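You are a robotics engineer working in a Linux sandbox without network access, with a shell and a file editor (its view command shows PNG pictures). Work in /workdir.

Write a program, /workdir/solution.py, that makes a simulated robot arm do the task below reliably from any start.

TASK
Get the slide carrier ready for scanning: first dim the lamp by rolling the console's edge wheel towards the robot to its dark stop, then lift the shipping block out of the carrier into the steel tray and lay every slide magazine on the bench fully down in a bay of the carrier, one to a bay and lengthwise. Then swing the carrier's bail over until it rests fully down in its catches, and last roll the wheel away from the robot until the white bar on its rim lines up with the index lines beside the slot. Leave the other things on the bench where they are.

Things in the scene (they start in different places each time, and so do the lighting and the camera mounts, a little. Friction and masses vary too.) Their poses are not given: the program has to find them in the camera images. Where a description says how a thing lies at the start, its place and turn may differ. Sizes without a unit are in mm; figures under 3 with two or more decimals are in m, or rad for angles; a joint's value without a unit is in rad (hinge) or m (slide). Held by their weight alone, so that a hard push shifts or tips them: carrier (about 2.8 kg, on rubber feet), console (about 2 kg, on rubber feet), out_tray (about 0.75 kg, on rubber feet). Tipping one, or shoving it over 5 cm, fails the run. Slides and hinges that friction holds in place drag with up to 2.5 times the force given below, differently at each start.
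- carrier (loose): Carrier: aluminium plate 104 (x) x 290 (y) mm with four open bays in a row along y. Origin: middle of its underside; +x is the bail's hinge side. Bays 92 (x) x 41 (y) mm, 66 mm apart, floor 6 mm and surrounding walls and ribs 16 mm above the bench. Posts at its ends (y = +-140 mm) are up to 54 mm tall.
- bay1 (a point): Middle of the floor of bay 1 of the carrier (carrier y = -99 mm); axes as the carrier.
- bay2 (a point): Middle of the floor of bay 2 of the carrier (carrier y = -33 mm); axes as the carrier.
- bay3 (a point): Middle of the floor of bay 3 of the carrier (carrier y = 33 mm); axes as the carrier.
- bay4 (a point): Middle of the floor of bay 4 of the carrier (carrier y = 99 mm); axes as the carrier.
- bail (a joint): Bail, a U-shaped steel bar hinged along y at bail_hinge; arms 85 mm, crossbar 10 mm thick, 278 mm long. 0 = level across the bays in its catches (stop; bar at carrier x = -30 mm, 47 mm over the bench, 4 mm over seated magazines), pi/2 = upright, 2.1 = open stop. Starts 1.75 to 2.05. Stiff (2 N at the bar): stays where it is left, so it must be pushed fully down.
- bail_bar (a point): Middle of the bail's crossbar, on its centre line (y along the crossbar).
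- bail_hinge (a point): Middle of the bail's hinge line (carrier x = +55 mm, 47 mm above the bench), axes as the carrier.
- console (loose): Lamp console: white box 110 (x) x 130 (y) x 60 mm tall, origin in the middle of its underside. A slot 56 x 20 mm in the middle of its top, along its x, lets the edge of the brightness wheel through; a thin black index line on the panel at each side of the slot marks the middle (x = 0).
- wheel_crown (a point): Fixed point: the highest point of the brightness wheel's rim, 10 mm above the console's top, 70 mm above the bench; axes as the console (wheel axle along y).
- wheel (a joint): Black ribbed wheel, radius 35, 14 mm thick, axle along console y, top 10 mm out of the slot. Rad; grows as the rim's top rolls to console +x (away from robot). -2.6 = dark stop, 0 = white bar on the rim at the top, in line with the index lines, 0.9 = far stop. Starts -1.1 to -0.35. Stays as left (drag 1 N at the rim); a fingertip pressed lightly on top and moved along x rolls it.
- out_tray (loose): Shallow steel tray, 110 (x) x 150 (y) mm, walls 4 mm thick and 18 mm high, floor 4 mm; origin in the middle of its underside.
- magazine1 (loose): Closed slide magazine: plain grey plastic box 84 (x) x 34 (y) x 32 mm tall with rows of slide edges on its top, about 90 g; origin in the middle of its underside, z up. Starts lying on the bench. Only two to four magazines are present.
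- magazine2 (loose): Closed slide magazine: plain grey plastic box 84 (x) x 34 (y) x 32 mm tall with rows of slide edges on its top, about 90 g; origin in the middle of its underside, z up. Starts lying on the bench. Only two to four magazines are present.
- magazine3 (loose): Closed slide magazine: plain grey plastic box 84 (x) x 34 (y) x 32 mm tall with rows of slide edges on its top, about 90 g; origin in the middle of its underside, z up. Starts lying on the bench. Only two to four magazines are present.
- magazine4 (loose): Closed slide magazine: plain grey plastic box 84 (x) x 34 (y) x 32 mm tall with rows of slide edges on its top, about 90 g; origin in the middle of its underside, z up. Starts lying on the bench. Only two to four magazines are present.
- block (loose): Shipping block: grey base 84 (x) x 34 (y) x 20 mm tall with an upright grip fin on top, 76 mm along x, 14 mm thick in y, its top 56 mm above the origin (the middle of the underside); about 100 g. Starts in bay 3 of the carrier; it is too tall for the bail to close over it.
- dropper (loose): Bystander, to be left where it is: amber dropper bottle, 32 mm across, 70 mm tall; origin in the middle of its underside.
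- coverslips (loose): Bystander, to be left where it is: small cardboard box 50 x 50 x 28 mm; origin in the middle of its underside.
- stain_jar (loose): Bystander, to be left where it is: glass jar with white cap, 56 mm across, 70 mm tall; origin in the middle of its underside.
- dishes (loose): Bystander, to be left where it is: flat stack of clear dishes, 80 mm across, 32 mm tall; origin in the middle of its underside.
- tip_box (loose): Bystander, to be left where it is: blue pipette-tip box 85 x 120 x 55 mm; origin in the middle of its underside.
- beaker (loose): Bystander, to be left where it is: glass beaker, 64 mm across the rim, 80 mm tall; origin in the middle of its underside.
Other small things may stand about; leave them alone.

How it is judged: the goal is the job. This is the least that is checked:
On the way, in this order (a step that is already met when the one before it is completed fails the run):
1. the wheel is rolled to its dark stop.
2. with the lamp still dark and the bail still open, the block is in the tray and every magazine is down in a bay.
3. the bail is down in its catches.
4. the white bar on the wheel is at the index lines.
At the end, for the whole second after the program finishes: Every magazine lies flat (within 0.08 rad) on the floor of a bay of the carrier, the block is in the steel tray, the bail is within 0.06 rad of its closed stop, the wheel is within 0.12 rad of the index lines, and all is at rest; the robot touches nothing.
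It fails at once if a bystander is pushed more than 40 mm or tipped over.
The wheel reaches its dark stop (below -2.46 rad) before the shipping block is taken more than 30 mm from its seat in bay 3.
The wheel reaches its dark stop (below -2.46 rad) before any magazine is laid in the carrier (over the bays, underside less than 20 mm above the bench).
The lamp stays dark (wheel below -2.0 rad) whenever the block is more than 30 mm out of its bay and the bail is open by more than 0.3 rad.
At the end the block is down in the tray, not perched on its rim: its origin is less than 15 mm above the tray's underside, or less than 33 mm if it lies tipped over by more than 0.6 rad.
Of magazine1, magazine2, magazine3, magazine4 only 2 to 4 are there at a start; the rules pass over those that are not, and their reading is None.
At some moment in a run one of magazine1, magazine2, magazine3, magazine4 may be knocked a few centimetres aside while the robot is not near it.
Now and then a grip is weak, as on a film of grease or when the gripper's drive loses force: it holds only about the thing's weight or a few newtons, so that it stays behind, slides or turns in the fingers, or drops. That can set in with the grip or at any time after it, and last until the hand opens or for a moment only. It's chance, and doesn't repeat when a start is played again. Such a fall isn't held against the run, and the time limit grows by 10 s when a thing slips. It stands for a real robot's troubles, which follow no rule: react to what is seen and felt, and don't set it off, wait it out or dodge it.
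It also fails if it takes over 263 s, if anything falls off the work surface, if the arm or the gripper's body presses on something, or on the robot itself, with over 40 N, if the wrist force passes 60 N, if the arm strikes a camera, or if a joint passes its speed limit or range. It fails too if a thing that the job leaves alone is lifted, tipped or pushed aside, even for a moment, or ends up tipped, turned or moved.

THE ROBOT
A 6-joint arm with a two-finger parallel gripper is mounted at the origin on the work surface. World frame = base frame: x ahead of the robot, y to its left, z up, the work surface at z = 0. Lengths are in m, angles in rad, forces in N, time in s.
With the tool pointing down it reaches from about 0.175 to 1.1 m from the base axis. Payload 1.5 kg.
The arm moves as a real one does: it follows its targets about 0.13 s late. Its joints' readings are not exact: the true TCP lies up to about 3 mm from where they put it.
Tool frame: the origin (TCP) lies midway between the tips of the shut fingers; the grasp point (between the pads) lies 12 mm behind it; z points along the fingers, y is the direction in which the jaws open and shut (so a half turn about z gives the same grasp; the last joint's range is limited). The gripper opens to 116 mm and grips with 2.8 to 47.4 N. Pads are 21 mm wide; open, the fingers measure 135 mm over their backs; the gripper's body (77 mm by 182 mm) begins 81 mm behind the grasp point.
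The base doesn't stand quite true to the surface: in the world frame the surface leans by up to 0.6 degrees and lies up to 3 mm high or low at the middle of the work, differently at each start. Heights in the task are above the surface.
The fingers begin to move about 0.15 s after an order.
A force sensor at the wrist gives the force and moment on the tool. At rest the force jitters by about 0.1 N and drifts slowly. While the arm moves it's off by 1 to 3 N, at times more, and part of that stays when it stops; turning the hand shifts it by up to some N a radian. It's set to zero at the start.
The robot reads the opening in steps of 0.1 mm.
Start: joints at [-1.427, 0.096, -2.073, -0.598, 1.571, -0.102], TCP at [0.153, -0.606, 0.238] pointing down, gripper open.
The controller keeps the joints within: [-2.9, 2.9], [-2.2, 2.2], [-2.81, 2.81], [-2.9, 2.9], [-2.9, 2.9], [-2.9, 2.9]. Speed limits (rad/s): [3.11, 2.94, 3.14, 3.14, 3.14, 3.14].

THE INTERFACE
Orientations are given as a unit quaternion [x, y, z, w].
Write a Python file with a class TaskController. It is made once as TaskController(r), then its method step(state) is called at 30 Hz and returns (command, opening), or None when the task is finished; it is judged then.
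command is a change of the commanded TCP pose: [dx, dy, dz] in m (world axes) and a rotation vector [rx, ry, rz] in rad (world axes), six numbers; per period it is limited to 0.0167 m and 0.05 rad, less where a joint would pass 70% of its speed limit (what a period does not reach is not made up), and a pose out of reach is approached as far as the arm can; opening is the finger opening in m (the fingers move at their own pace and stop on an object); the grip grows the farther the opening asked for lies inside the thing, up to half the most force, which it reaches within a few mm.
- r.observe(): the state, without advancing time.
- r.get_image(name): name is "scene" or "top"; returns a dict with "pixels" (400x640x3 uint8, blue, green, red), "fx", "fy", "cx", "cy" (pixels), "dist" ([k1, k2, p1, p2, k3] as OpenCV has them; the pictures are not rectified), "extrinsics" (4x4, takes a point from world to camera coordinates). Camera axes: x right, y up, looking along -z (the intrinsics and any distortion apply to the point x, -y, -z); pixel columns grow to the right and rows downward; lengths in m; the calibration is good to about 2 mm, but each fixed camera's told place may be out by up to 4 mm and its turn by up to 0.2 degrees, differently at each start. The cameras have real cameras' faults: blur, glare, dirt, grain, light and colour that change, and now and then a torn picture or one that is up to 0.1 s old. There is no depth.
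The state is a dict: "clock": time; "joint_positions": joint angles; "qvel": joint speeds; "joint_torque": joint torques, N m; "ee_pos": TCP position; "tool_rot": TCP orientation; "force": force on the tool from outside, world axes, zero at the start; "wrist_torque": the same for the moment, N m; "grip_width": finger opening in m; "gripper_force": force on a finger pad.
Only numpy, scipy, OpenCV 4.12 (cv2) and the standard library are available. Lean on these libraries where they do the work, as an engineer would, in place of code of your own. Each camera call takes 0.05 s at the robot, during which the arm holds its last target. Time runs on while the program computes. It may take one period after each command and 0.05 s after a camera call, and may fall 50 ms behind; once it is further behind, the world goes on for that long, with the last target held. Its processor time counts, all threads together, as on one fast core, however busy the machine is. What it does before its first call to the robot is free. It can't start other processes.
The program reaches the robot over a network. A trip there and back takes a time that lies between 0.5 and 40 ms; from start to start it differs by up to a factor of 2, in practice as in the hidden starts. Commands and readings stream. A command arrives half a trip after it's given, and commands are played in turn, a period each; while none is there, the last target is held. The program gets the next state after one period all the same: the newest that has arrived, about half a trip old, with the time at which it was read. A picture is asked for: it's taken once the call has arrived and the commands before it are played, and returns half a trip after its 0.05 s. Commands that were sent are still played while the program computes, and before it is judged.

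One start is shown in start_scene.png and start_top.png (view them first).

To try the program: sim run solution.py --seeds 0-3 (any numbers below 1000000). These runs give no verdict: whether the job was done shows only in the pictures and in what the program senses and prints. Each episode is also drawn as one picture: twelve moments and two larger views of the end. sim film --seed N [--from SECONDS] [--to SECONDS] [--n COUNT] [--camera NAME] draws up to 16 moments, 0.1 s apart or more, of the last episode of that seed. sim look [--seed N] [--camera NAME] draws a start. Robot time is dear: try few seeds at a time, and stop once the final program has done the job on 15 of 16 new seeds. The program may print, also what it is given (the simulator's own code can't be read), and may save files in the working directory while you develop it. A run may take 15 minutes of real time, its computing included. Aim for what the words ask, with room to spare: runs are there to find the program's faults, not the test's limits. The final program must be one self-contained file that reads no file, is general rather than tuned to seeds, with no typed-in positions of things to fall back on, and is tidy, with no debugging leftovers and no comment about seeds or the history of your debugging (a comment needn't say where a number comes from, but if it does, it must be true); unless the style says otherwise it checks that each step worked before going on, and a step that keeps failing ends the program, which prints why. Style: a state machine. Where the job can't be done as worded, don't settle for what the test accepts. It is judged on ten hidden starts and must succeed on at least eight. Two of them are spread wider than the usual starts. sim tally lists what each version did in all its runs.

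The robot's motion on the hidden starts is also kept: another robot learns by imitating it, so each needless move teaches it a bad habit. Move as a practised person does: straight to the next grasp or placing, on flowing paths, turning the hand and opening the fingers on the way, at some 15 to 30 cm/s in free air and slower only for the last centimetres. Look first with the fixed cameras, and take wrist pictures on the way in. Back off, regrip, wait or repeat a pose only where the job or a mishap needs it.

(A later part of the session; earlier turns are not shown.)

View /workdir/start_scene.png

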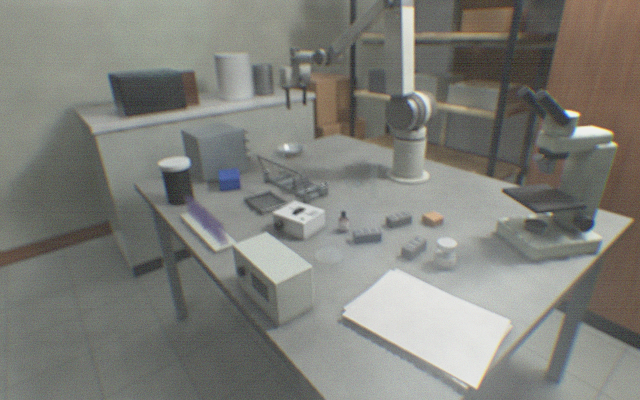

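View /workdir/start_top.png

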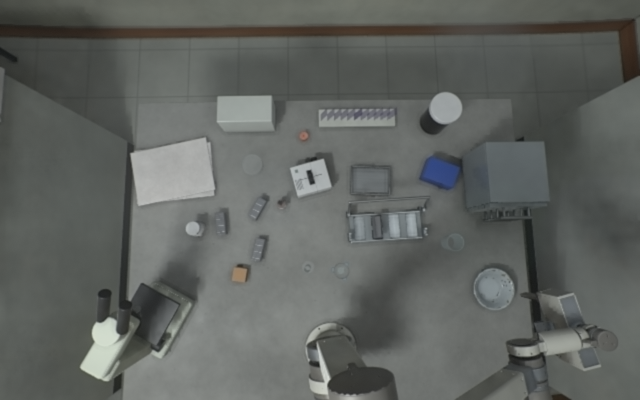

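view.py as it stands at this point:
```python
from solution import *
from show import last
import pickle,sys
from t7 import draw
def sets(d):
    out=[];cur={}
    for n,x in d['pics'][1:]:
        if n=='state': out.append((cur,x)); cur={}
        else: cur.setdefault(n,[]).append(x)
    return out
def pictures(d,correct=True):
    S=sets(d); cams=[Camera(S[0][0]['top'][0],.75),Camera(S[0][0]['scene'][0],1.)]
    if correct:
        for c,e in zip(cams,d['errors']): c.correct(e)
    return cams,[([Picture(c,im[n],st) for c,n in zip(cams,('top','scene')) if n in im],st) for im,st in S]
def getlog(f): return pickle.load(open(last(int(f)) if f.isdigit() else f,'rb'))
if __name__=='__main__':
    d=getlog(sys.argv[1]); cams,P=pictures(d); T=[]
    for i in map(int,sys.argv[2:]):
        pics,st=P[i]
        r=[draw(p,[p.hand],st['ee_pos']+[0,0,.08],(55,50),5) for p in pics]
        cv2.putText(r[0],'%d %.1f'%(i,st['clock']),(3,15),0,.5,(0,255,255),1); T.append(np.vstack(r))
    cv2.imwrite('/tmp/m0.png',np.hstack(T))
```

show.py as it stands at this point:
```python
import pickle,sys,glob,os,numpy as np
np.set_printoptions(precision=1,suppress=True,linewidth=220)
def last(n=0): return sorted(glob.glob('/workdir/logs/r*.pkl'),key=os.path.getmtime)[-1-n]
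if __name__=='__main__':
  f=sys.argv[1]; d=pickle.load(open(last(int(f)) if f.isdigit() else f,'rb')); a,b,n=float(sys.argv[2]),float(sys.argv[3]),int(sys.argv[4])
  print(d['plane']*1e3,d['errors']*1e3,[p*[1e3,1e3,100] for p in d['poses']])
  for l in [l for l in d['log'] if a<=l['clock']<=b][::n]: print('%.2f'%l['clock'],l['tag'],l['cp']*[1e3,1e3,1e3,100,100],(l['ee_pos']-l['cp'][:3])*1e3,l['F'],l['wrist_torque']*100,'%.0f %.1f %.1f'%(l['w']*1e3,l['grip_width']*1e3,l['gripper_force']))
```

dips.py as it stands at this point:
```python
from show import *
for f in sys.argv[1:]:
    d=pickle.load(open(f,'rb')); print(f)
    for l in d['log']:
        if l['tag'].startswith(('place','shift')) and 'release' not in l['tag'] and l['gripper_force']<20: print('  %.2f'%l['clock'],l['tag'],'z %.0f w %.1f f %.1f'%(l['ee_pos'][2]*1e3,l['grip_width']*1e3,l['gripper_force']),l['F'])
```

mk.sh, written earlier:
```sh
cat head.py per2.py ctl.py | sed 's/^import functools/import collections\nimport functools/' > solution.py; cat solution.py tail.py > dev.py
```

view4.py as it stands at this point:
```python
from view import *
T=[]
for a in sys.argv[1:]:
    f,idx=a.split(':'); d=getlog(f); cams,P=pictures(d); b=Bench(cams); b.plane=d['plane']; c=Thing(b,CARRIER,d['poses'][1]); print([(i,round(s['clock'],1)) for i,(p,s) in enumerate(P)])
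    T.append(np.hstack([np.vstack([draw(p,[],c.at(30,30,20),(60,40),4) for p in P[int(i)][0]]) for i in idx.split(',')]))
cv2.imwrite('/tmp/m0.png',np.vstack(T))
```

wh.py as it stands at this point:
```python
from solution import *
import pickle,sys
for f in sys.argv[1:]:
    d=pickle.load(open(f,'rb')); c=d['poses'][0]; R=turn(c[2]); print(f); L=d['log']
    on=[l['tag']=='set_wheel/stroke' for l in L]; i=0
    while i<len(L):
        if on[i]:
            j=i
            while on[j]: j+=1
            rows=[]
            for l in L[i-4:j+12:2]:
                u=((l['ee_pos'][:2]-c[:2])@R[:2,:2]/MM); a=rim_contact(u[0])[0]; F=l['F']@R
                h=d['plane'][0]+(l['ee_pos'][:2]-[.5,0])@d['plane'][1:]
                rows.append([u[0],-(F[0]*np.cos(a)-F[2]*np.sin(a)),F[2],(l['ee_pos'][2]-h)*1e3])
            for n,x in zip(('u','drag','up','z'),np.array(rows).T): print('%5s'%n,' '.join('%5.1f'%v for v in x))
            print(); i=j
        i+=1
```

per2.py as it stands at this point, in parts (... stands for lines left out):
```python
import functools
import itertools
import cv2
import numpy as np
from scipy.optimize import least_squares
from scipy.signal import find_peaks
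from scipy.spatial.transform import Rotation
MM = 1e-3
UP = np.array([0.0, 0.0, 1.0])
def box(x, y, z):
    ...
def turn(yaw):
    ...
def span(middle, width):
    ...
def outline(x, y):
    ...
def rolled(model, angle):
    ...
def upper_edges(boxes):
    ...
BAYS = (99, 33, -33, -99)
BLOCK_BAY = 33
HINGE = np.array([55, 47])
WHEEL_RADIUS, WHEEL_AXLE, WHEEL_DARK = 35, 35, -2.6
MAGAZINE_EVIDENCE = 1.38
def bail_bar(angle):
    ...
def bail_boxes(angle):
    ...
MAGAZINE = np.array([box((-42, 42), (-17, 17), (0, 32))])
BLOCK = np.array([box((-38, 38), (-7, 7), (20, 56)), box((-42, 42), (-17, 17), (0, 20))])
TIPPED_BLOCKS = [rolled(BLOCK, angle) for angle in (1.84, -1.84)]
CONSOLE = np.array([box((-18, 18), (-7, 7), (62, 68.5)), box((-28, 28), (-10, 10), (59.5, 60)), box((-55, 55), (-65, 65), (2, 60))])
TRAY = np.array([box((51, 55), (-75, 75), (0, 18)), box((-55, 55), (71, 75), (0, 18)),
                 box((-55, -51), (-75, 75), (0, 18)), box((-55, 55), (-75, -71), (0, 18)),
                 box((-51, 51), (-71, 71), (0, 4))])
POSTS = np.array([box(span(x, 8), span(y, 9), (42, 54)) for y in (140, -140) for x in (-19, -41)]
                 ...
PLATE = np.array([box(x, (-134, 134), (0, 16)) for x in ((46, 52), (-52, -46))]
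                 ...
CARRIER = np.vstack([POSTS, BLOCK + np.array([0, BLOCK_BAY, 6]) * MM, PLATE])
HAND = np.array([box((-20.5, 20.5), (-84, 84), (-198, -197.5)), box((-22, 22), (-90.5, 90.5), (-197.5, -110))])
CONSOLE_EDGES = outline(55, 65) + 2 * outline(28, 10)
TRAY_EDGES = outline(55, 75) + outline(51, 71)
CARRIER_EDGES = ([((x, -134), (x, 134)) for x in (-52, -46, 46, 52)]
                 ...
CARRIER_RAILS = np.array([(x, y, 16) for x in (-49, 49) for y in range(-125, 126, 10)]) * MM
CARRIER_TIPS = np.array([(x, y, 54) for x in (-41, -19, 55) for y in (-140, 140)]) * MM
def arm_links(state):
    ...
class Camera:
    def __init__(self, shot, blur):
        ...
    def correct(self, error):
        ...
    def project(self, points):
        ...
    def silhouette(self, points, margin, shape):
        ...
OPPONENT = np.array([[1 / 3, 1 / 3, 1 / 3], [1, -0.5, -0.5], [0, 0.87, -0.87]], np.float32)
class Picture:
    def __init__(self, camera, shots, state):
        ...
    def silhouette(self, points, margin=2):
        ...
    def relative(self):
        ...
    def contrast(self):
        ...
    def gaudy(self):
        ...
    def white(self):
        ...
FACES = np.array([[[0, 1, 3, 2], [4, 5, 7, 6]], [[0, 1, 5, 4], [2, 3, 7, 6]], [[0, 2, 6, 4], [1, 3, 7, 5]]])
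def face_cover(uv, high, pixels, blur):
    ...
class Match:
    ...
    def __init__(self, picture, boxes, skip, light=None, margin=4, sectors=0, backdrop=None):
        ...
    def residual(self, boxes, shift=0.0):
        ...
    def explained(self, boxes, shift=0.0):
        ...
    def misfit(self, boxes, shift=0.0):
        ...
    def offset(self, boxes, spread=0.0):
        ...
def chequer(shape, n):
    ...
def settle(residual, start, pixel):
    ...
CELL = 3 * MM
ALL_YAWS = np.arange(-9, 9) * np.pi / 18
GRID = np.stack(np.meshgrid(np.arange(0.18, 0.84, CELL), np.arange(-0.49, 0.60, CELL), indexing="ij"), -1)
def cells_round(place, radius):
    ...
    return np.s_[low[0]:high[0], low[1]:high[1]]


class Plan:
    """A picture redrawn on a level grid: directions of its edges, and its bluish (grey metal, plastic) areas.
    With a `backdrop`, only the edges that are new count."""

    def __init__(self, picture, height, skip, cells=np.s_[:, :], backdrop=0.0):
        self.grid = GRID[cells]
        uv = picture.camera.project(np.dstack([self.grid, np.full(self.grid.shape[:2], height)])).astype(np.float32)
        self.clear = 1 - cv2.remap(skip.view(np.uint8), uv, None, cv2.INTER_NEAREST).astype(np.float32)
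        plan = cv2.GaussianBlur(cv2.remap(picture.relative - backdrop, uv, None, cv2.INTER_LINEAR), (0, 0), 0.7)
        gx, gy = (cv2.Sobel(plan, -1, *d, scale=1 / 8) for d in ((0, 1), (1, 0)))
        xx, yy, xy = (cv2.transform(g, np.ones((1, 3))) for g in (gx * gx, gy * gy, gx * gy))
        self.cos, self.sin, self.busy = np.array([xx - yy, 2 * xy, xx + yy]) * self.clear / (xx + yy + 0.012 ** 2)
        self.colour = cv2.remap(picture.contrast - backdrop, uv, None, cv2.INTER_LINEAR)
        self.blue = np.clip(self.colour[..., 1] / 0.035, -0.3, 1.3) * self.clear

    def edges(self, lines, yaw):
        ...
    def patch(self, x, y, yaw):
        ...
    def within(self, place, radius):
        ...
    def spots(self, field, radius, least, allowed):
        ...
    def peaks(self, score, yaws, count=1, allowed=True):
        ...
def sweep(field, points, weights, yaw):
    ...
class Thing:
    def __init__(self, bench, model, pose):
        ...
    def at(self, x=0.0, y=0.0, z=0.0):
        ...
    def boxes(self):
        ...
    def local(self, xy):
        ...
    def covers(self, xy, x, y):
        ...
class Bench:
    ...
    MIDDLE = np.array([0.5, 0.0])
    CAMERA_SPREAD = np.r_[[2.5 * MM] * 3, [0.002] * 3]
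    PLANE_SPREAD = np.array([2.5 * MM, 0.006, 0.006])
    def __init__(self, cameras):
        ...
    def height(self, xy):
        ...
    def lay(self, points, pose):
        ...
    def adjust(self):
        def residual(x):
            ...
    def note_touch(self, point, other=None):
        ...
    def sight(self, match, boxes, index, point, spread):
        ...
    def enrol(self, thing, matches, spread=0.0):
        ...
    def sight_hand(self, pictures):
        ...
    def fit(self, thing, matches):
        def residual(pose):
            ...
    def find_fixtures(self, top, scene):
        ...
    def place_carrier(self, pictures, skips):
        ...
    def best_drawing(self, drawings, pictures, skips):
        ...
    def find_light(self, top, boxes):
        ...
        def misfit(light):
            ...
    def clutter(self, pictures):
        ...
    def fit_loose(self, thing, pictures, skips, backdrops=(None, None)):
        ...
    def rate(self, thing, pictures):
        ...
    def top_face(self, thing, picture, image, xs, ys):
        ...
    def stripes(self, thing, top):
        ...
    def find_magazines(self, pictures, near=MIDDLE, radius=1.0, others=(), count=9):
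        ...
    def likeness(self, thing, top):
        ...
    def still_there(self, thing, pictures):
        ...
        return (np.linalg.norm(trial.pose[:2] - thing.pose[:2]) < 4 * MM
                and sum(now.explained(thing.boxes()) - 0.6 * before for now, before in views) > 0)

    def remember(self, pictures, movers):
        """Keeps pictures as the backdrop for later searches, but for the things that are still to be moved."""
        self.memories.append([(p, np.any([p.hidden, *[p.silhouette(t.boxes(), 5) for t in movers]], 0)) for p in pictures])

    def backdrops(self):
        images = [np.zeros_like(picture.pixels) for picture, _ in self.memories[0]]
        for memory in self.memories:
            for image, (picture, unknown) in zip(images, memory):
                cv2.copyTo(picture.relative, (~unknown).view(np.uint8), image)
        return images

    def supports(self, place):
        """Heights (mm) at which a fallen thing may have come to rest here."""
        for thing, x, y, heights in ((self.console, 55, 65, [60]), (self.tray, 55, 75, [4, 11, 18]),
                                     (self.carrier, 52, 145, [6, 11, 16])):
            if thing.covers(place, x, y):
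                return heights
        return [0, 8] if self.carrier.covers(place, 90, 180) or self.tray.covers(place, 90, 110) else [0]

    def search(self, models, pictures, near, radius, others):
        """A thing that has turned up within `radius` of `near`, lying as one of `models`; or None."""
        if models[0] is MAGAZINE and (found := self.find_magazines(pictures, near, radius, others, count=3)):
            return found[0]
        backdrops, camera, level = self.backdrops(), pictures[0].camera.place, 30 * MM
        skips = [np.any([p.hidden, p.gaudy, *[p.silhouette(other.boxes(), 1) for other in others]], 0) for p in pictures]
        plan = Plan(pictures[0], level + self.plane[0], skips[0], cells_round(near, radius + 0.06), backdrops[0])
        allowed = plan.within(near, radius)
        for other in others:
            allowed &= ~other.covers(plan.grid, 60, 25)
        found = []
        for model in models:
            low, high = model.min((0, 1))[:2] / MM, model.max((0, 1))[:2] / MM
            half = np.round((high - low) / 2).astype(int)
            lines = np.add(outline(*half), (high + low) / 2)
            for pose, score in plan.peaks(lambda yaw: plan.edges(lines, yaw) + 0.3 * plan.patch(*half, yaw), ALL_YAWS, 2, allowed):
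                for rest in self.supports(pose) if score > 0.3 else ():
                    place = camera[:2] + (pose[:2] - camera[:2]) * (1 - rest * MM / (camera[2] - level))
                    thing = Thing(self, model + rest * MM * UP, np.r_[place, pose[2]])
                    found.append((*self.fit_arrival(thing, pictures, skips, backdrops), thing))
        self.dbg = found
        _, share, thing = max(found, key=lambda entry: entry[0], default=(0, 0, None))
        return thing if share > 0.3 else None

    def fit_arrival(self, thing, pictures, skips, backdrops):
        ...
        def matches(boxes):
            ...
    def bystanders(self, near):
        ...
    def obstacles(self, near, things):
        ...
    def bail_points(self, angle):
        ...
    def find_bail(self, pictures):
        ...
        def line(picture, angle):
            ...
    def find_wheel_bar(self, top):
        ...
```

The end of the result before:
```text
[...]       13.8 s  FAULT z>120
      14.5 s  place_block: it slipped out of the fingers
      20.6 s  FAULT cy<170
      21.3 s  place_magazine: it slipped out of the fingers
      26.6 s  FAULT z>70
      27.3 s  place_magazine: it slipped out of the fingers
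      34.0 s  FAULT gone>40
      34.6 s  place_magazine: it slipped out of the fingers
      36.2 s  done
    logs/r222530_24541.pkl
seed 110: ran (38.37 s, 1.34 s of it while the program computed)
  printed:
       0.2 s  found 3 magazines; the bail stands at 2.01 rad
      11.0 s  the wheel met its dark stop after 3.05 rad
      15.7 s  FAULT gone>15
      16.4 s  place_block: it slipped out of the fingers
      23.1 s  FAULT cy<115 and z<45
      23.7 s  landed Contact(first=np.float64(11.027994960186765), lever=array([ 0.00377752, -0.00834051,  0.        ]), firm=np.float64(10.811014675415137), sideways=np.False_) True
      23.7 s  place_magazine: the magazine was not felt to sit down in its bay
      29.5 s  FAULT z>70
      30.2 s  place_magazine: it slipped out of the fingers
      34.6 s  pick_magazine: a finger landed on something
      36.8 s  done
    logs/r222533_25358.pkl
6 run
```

```bash
cd /workdir && export OMP_NUM_THREADS=1 OPENBLAS_NUM_THREADS=1; cat > cases.py <<'E'
from view import *
FILES=['logs/r222501_19993.pkl','logs/r222479_19996.pkl','logs/r222468_19998.pkl','logs/r222530_24541.pkl','logs/r222533_25358.pkl']
def cases(files=FILES):
  for f in files:
    d=getlog(f); cams,P=pictures(d); T=[None]*3
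    for c in d['cases']:
        b=Bench(cams); b.plane=d['plane']; b.light=d['light']
        b.console,b.carrier,b.tray=[Thing(b,m,p) for m,p in zip([CONSOLE,CARRIER,TRAY],d['poses'])]
        b.memories=[list(zip(P[i][0],u)) for i,u in c['mem']]
        yield b,c,P[c['idx']][0],[Thing(b,*o) for o in c['others']]
if __name__=='__main__':
    T=[]
    for i,(b,c,pics,oth) in enumerate(cases()):
        r=np.vstack([draw(p,[],np.r_[c['near'][:2],.02],(40,30),4) for p in pics]); cv2.putText(r,'%d %s'%(i,c['kind']),(3,15),0,.5,(0,255,255),1); T.append(r)
    T+=[0*T[0]]*(-len(T)%6)
    cv2.imwrite('/tmp/m0.png',np.vstack([np.hstack(T[i:i+6]) for i in range(0,len(T),6)]))
E
python3 cases.py; sed -i "s/on=\[l\['tag'\]=='set_wheel\/stroke'/on=[l['tag'].endswith('\/stroke')/" wh.py; python3 wh.py logs/r222533_25358.pkl;  python3 show.py logs/r222533_25358.pkl 0 0 1
```

View /tmp/m0.png

```text
logs/r222533_25358.pkl
    u  17.3  17.7  18.0  18.3  18.3  18.5  18.8  17.6  15.0  12.6   9.1   4.6   0.9  -2.4  -5.6  -9.0 -12.5 -16.4 -20.9 -25.2 -29.1 -31.9 -33.4 -33.8 -33.1 -33.8 -29.0
 drag   0.4   1.7   2.0   1.8   1.8   1.9   1.2  -2.0  -2.0  -2.7  -1.9  -1.3  -1.3  -1.8  -1.7  -1.7  -1.5  -1.5  -1.5  -1.2  -0.8   0.1   0.1   0.4  -0.3   0.6   1.1
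   up   1.2   4.8   3.5   3.3   4.9   3.2   4.2   6.4   8.6  10.7   5.0   7.4   6.7   7.2   7.2   6.8   5.8   2.3   2.8   2.8   1.7   0.3  -0.1  -0.4   0.5   0.2  -0.8
    z  69.2  68.1  67.9  68.1  67.9  67.7  68.0  67.6  67.8  69.3  70.2  70.2  70.3  70.3  70.3  70.3  70.2  69.5  68.2  66.7  64.9  63.4  62.5  63.2  66.9  70.4  74.7

    u  14.9  15.7  16.7  17.1  17.7  18.7  18.9  17.8  15.4  12.7   9.5   5.3   1.4  -1.9  -5.1  -8.3 -11.8 -15.3 -19.7 -24.2 -28.5 -31.9 -33.9 -34.8 -34.0 -34.7 -33.4
 drag  -0.1   1.7   1.9   1.7   1.8   1.6   1.2  -2.3  -1.8  -2.0  -1.8  -1.4  -1.8  -1.6  -1.5  -2.1  -1.4  -2.2  -2.5  -1.9  -1.3  -0.1   0.2   0.7  -0.2   0.2   0.8
   up   0.0   4.0   2.4   2.6   3.7   3.5   3.6   5.8   9.0  13.1   6.0   6.8   6.4   6.8   7.0   7.1   6.7   1.9   3.1   3.2   2.0   0.5   0.1  -0.6  -0.1  -0.1   0.1
    z  69.9  68.5  68.4  68.6  68.3  68.0  68.1  67.6  67.8  69.0  70.1  70.2  70.3  70.3  70.3  70.3  70.2  69.8  68.4  66.9  64.9  63.1  62.1  61.8  64.2  68.0  71.9

    u  14.9  15.7  16.7  17.0  17.7  18.6  19.0  17.9  15.5  13.1  10.3   6.3   2.9  -0.0  -0.4   1.3   1.3   0.8
 drag   0.1   2.0   1.8   1.8   1.9   1.7   1.3  -2.0  -2.5  -4.5  -5.1  -5.9  -5.9  -4.9  -2.3   0.0   0.3   0.2
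   up  -0.0   3.6   2.0   2.3   3.0   3.2   3.2   6.0   9.0  13.0   5.6   6.8   6.0   6.1   3.9  -0.1  -0.2  -0.7
    z  70.0  68.6  68.4  68.6  68.4  67.9  68.1  67.6  67.7  68.8  70.2  70.2  70.3  70.3  70.3  71.3  71.3  71.7

[-1.8 13.   0.2] [[ 4.3 -0.   1.7 -0.1  3.9 -0.1]
 [ 2.1 -2.4 -0.2  0.7 -1.6 -2.7]] [array([624.4,  90.6, -14.5]), array([ 435.5, -229.7,   -0.2]), array([ 616.7, -191.3,    4.6]), array([469.4, -13.4, -52.1]), array([427.7, 239.7,  11.9]), array([491.7, 327.8,  30.2])]
0.00 survey [ 152.6 -605.6  237.7 -132.4    0. ] [0. 0. 0.] [0. 0. 0.] [-0.2  0.8 -0.3] 116 116.1 0.0
```

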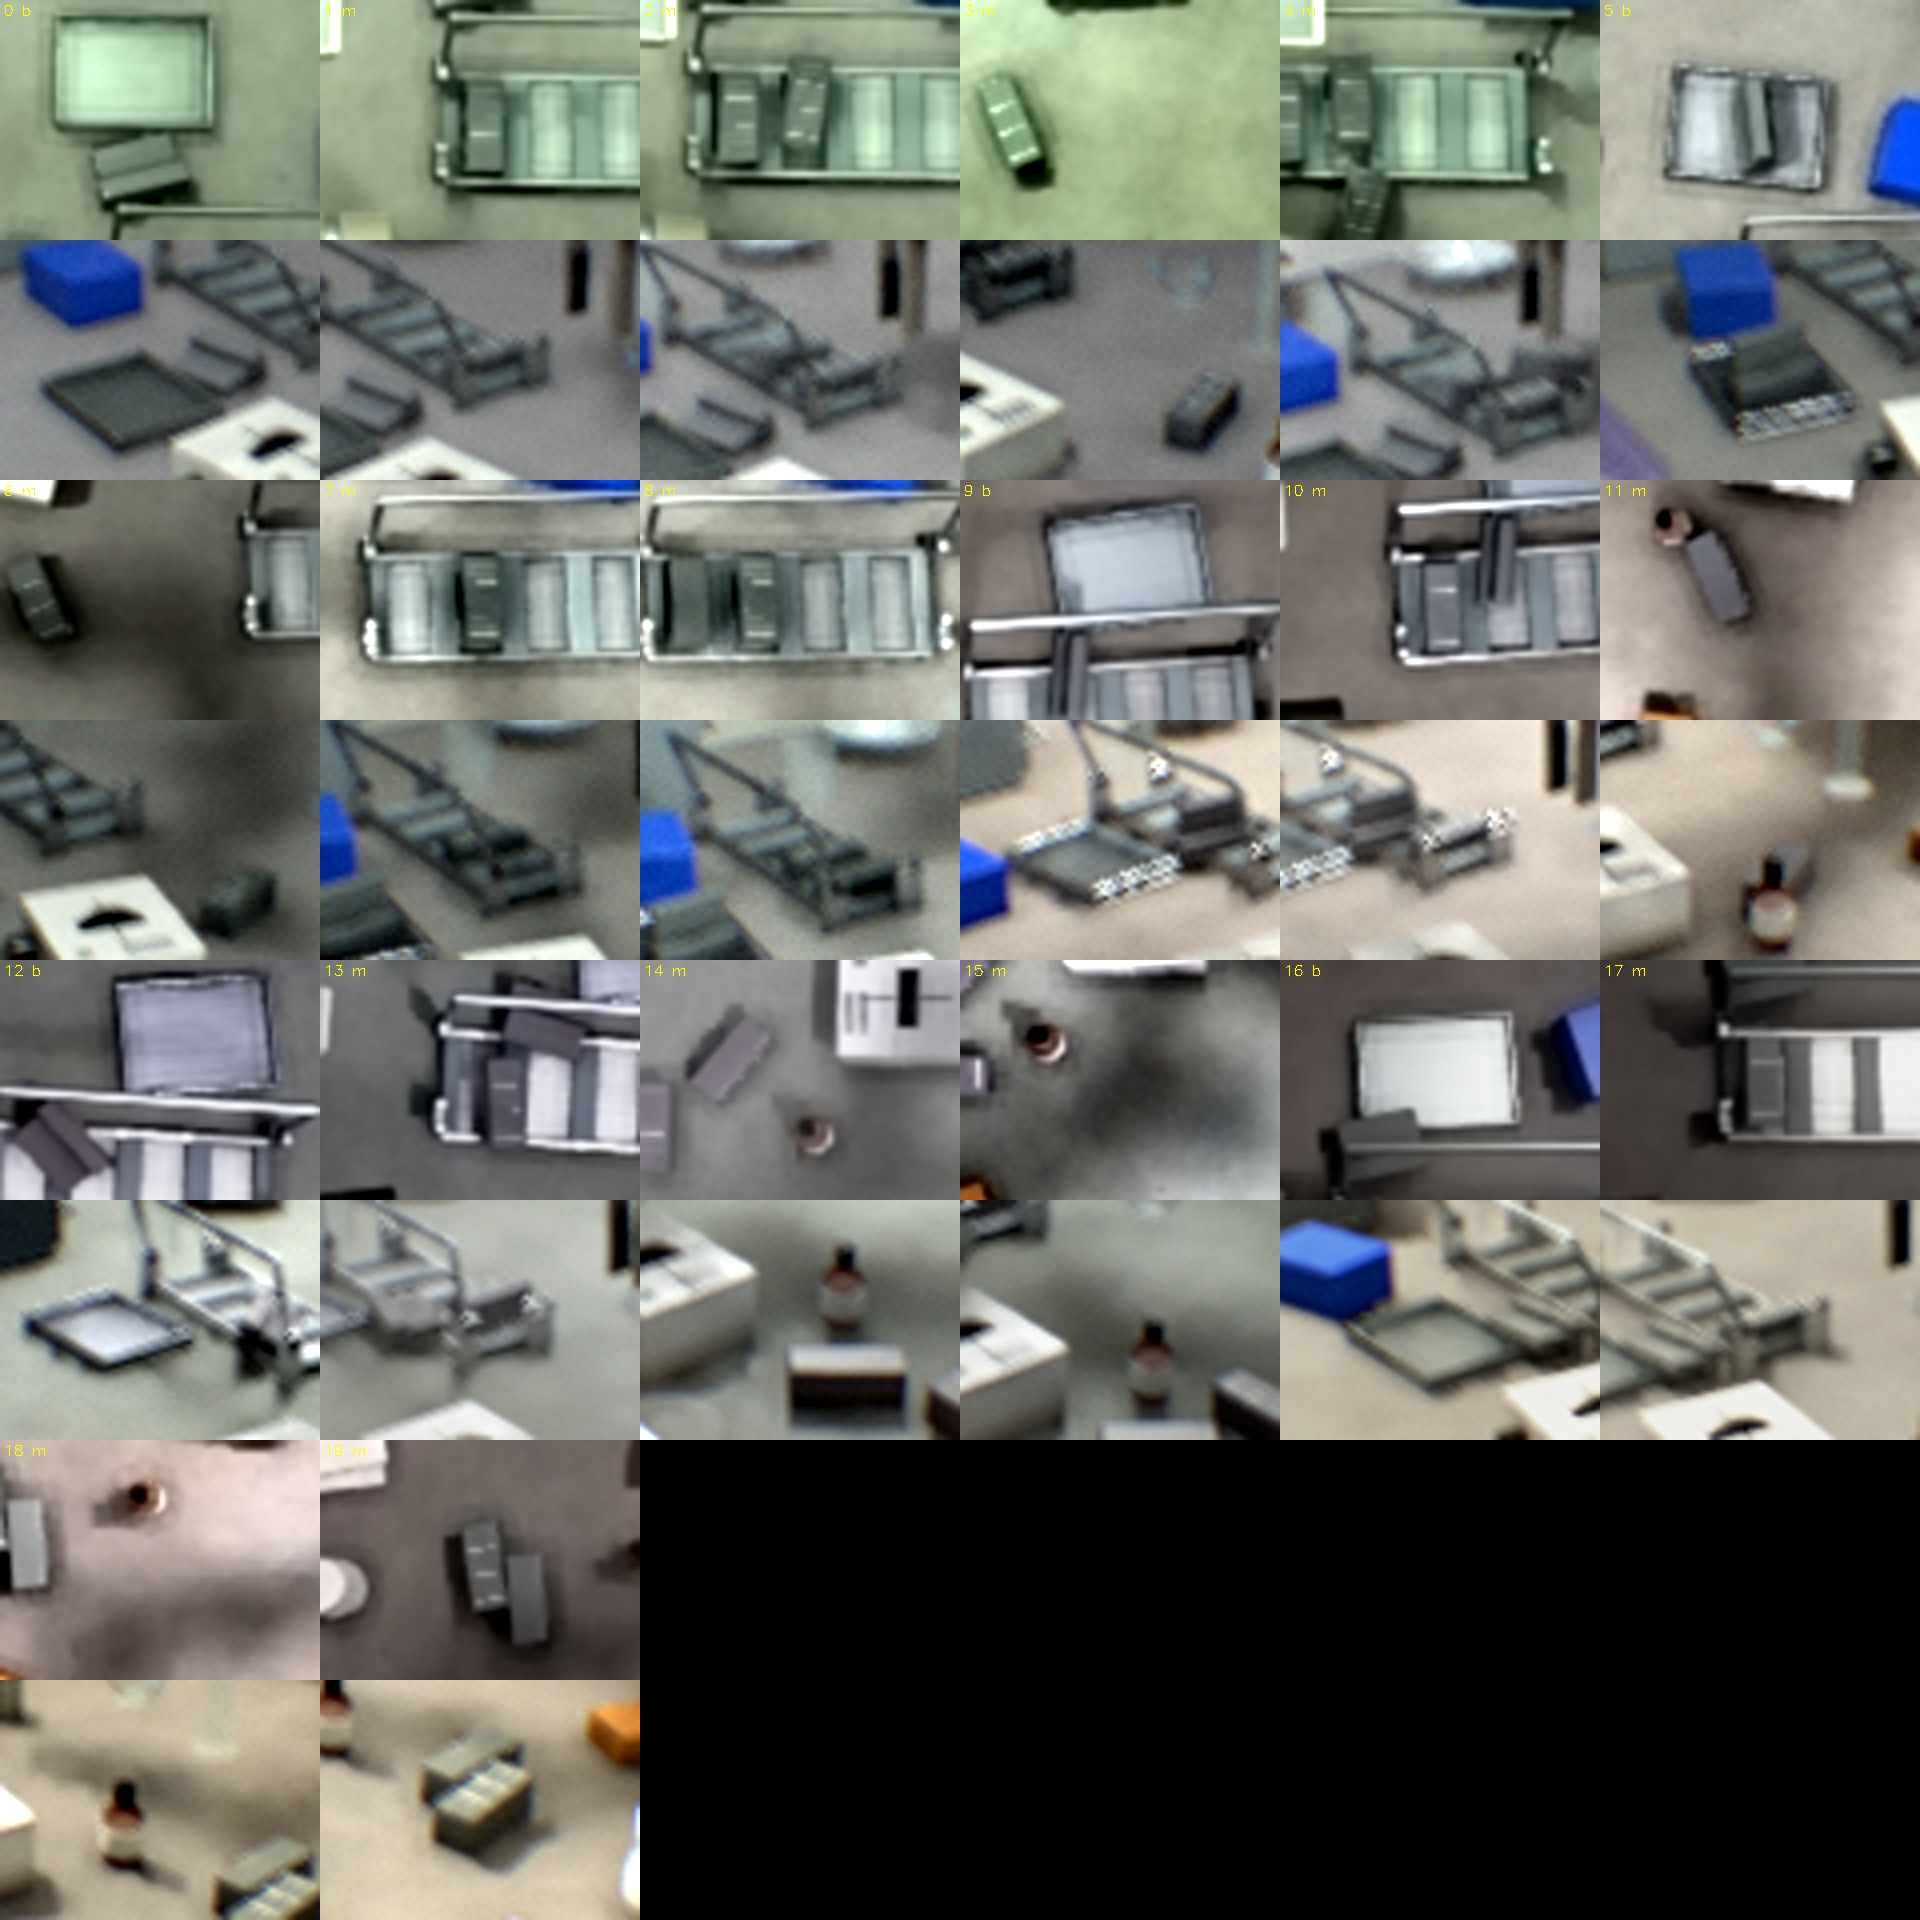

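```bash
cd /workdir && python3 - <<'E'
def between(a,b,new):
    global s
    i=s.index(a); j=s.index(b,i); s=s[:i]+new+s[j:]
def rep(a,b):
    global s
    assert a in s,a
    s=s.replace(a,b,1)
s=open('per2.py').read()
between('    def backdrops(','    def supports(','''    def backdrops(self):
        """The bench as last seen, without the things that are still to be moved. Bay 1 stands in for the block's bay."""
        images = []
        for views in zip(*self.memories):
            first = views[0][0]
            shift = np.diff(first.camera.project(np.array([self.carrier.at(0, y, 10) for y in (BAYS[-1], BLOCK_BAY)])), axis=0)
            image = cv2.warpAffine(first.relative, np.c_[np.eye(2), shift.T], first.shape[::-1])
            seat = first.silhouette(self.lay(BLOCK + np.array([0, BLOCK_BAY, 6]) * MM, self.carrier.pose), 1)
            image[~seat] = 0
            for picture, unknown in views:
                cv2.copyTo(picture.relative, (~(unknown | seat & (picture is first))).view(np.uint8), image)
            images.append(image)
        return images

''')
rep('''    def __init__(self, picture, height, skip, cells=np.s_[:, :], backdrop=0.0):''','''    def __init__(self, picture, height, skip, cells=np.s_[:, :], backdrop=0.0, faintest=0.012):''')
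rep("(xx + yy + 0.012 ** 2)","(xx + yy + faintest ** 2)")
rep("cells_round(near, radius + 0.06), backdrops[0])","cells_round(near, radius + 0.06), backdrops[0], 0.03)")
rep("found.append((*self.fit_arrival(thing, pictures, skips, backdrops), thing))","found.append((*self.fit_arrival(thing, pictures, skips, backdrops), thing)); thing.score=score")
open('per2.py','w').write(s)
E
sh mk.sh; cat > t19.py <<'E'
from cases import *
import time
from multiprocessing import Pool
C=list(cases())
for f in ('logs/r222362_11860.pkl','logs/r222367_11858.pkl'):
    d=getlog(f); cams,P=pictures(d)
    for i in (4,5):
        b=Bench(cams); b.plane=d['plane']; b.light=d['light']
        T=[Thing(b,m,p) for m,p in zip([CONSOLE,CARRIER,TRAY]+[MAGAZINE]*4,d['poses'])]; b.console,b.carrier,b.tray=T[:3]; b.remember(P[0][0],T[3:])
        C.append((b,dict(kind='b',near=b.carrier.at(0,33)),P[i][0],T[3:]))
def one(i):
    b,c,pics,oth=C[i]; b.dbg=[]; t0=time.process_time()
    r=b.search([BLOCK,*TIPPED_BLOCKS] if c['kind']=='b' else [MAGAZINE],pics,c['near'],.17,oth); t=time.process_time()-t0
    txt='%d %s %.1fs '%(i,c['kind'],t)+' '.join('%.2f'%e for e in b.seen_evidence)+' | '+' '.join('%.0f/%.2f/%.2f@%d'%(x[0],x[1],x[2].score,round(x[2].rest)) for x in sorted(b.dbg,key=lambda x:-x[0])[:7])
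    if r: txt+=' => %s d=%.0f'%(b.carrier.local(r.pose).round(),np.linalg.norm(r.pose[:2]-c['near'][:2])*1e3)+(' str %.2f'%b.stripes(r,pics[0]) if c['kind']=='m' else '')
    im=np.vstack([draw(p,[r.boxes()] if r else [],r.at(z=20) if r else np.r_[c['near'][:2],.02],(40,29),4) for p in pics]); cv2.putText(im,'%d %s'%(i,c['kind']),(3,15),0,.5,(0,255,255),1)
    return txt,im
with Pool(4) as p: Q=p.map(one,range(len(C)))
for q in Q: print(q[0])
T=[q[1] for q in Q]; T+=[0*T[0]]*(-len(T)%6)
cv2.imwrite('/tmp/m0.png',np.vstack([np.hstack(T[i:i+6]) for i in range(0,len(T),6)]))
E
export OMP_NUM_THREADS=1 OPENBLAS_NUM_THREADS=1; python3 t19.py; python3 dips.py logs/r222501_19993.pkl logs/r222479_19996.pkl logs/r222468_19998.pkl logs/r222530_24541.pkl logs/r222533_25358.pkl | grep -v "f 0.0"
```

View /tmp/m0.png

```text
0 b 0.9s  | 26/0.80/0.60@0 19/0.67/0.66@0 19/0.59/0.60@0 19/0.63/0.61@0 16/0.60/0.60@8 11/0.38/0.30@0 10/0.36/0.30@8 => [125. 107.] d=62
1 m 0.6s 1.33 0.75 | 8/0.38/0.55@6 7/0.38/0.55@11 7/0.36/0.55@16 3/0.29/0.49@8 2/0.21/0.49@0 => [  3. 101.] d=3 str 0.42
2 m 0.8s 1.25 0.66 | 10/0.57/0.53@6 10/0.57/0.53@6 10/0.58/0.53@11 10/0.58/0.53@11 10/0.59/0.53@16 10/0.59/0.53@16 => [17. 36.] d=18 str 0.34
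3 m 0.2s 1.91 0.48 0.17 |  => [ 34. 422.] d=105 str 0.35
4 m 0.7s 0.69 | 8/0.41/0.46@0 -0/-0.01/0.47@11 -0/-0.01/0.47@6 -2/-0.14/0.47@16 => [-88.  26.] d=118 str 0.23
5 b 1.4s  | 20/0.68/0.56@4 19/0.68/0.51@4 19/0.68/0.56@11 18/0.68/0.51@11 17/0.66/0.56@18 16/0.72/0.48@4 16/0.63/0.51@18 => [193.  89.] d=18
6 m 0.3s 1.75 1.08 |  => [-12. 344.] d=123 str 0.37
7 m 0.7s 1.01 | 11/0.56/0.50@6 11/0.53/0.50@11 9/0.46/0.50@16 1/0.08/0.45@6 0/0.04/0.45@11 -0/-0.02/0.45@16 => [ 3. 36.] d=5 str 0.57
8 m 0.6s 1.03 | 13/0.48/0.63@6 12/0.46/0.63@11 11/0.41/0.63@16 -0/-0.02/0.58@6 -1/-0.05/0.58@11 -1/-0.11/0.58@16 => [  2. 101.] d=114 str 0.05
9 b 1.4s  | 39/0.76/0.61@11 38/0.76/0.61@16 38/0.73/0.61@6 33/0.66/0.47@16 32/0.65/0.45@16 30/0.61/0.47@11 27/0.54/0.45@11 => [39. 42.] d=92
10 m 0.8s 0.76 0.74 0.81 | 8/0.40/0.68@6 8/0.40/0.76@6 8/0.37/0.76@11 8/0.37/0.68@11 6/0.29/0.68@16 6/0.29/0.76@16 => [-1. 96.] d=6 str 0.40
11 m 0.2s 1.46 1.05 |  => [ 91. 435.] d=50 str -0.01
12 b 1.5s  | 35/0.70/0.41@11 34/0.72/0.41@16 34/0.68/0.41@6 33/0.63/0.40@6 31/0.61/0.40@11 31/0.60/0.39@6 31/0.61/0.39@11 => [43. 57.] d=103
13 m 0.6s 0.94 1.02 0.97 | 27/0.48/0.80@11 27/0.49/0.80@16 26/0.47/0.80@6 26/0.51/0.60@6 25/0.49/0.60@11 24/0.49/0.60@16 => [ 0. 94.] d=5 str -0.17
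14 m 0.1s 1.71 |  => [140. 530.] d=71 str 0.01
15 m 0.2s 2.01 0.94 1.23 |  => [ 40. 536.] d=168 str 0.49
16 b 1.1s  | 25/0.65/0.51@8 25/0.65/0.42@8 22/0.65/0.55@8 21/0.63/0.55@0 20/0.55/0.51@0 20/0.61/0.47@11 20/0.52/0.42@0 => [90. 96.] d=101
17 m 0.6s 0.76 0.76 | 19/0.47/0.34@6 19/0.43/0.34@11 17/0.61/0.77@6 12/0.49/0.77@11 12/0.35/0.34@16 8/0.34/0.77@16 => [  3. 130.] d=32 str 0.00
18 m 0.5s 1.34 | 10/0.78/0.58@0 0/0.51/0.36@0 => [ 23. 519.] d=130 str 0.05
19 m 0.2s 1.84 1.27 -0.40 |  => [ 54. 559.] d=4 str 0.40
20 b 1.2s  | 36/0.70/0.52@16 33/0.68/0.51@6 33/0.68/0.52@11 33/0.68/0.51@16 33/0.65/0.52@6 31/0.67/0.51@11 23/0.48/0.39@11 => [ 4. 44.] d=12
21 b 1.3s  | 34/0.67/0.55@16 32/0.65/0.55@11 32/0.64/0.55@6 30/0.65/0.52@11 29/0.65/0.52@6 29/0.64/0.52@16 27/0.53/0.45@16 => [ 5. 45.] d=13
22 b 1.5s  | 109/0.81/0.51@11 105/0.80/0.51@16 104/0.78/0.51@6 102/0.75/0.47@11 99/0.73/0.47@6 94/0.79/0.36@16 94/0.79/0.47@16 => [-1. 19.] d=14
23 b 1.5s  | 97/0.78/0.61@11 95/0.79/0.61@16 92/0.74/0.61@6 89/0.74/0.63@16 83/0.69/0.63@11 78/0.67/0.63@6 67/0.69/0.58@11 => [-2. 19.] d=14
logs/r222501_19993.pkl
  22.16 place_magazine/lower/travel z 33 w 39.1 f 0.3 [-0.1 -0.9  1. ]
  37.22 place_magazine/lower/travel z 181 w 34.5 f 0.1 [ 0.1 -0.4  0.6]
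  47.07 place_magazine/lower/travel z 107 w 34.1 f 1.3 [-0.7  0.1  0.4]
logs/r222479_19996.pkl
  28.89 place_magazine/lower/travel z 28 w 35.7 f 0.1 [0.4 0.3 1.1]
logs/r222468_19998.pkl
  22.71 place_magazine/lower/travel/halt z 38 w 28.5 f 3.2 [-1.9  1.7  4.9]
  22.74 place_magazine/lower/travel/halt z 38 w 26.8 f 14.0 [-5.4  2.4 23. ]
  22.77 place_magazine/lower/travel/halt z 38 w 26.0 f 11.5 [-4.1  4.6 23.3]
  22.81 place_magazine/lower/travel/halt z 38 w 25.4 f 13.7 [-6.8  3.5 27.6]
  22.84 place_magazine/lower/travel/halt z 38 w 25.3 f 15.6 [-7.8  3.6 31.3]
  22.88 place_magazine/lower/travel/halt z 38 w 25.2 f 16.5 [-8.5  3.7 33.2]
logs/r222530_24541.pkl
  20.77 place_magazine/lower/travel z 173 w 34.5 f 0.2 [-0.1 -0.4  1.1]
  26.52 place_magazine/lower/travel z 53 w 33.9 f 14.2 [ 0.6 -1.8  0.3]
logs/r222533_25358.pkl
  23.30 place_magazine/lower/travel z 35 w 34.5 f 0.1 [-0.1  0.   0.2]
  29.66 place_magazine/lower/travel z 114 w 34.9 f 1.9 [-0.6  0.9  0.6]
```

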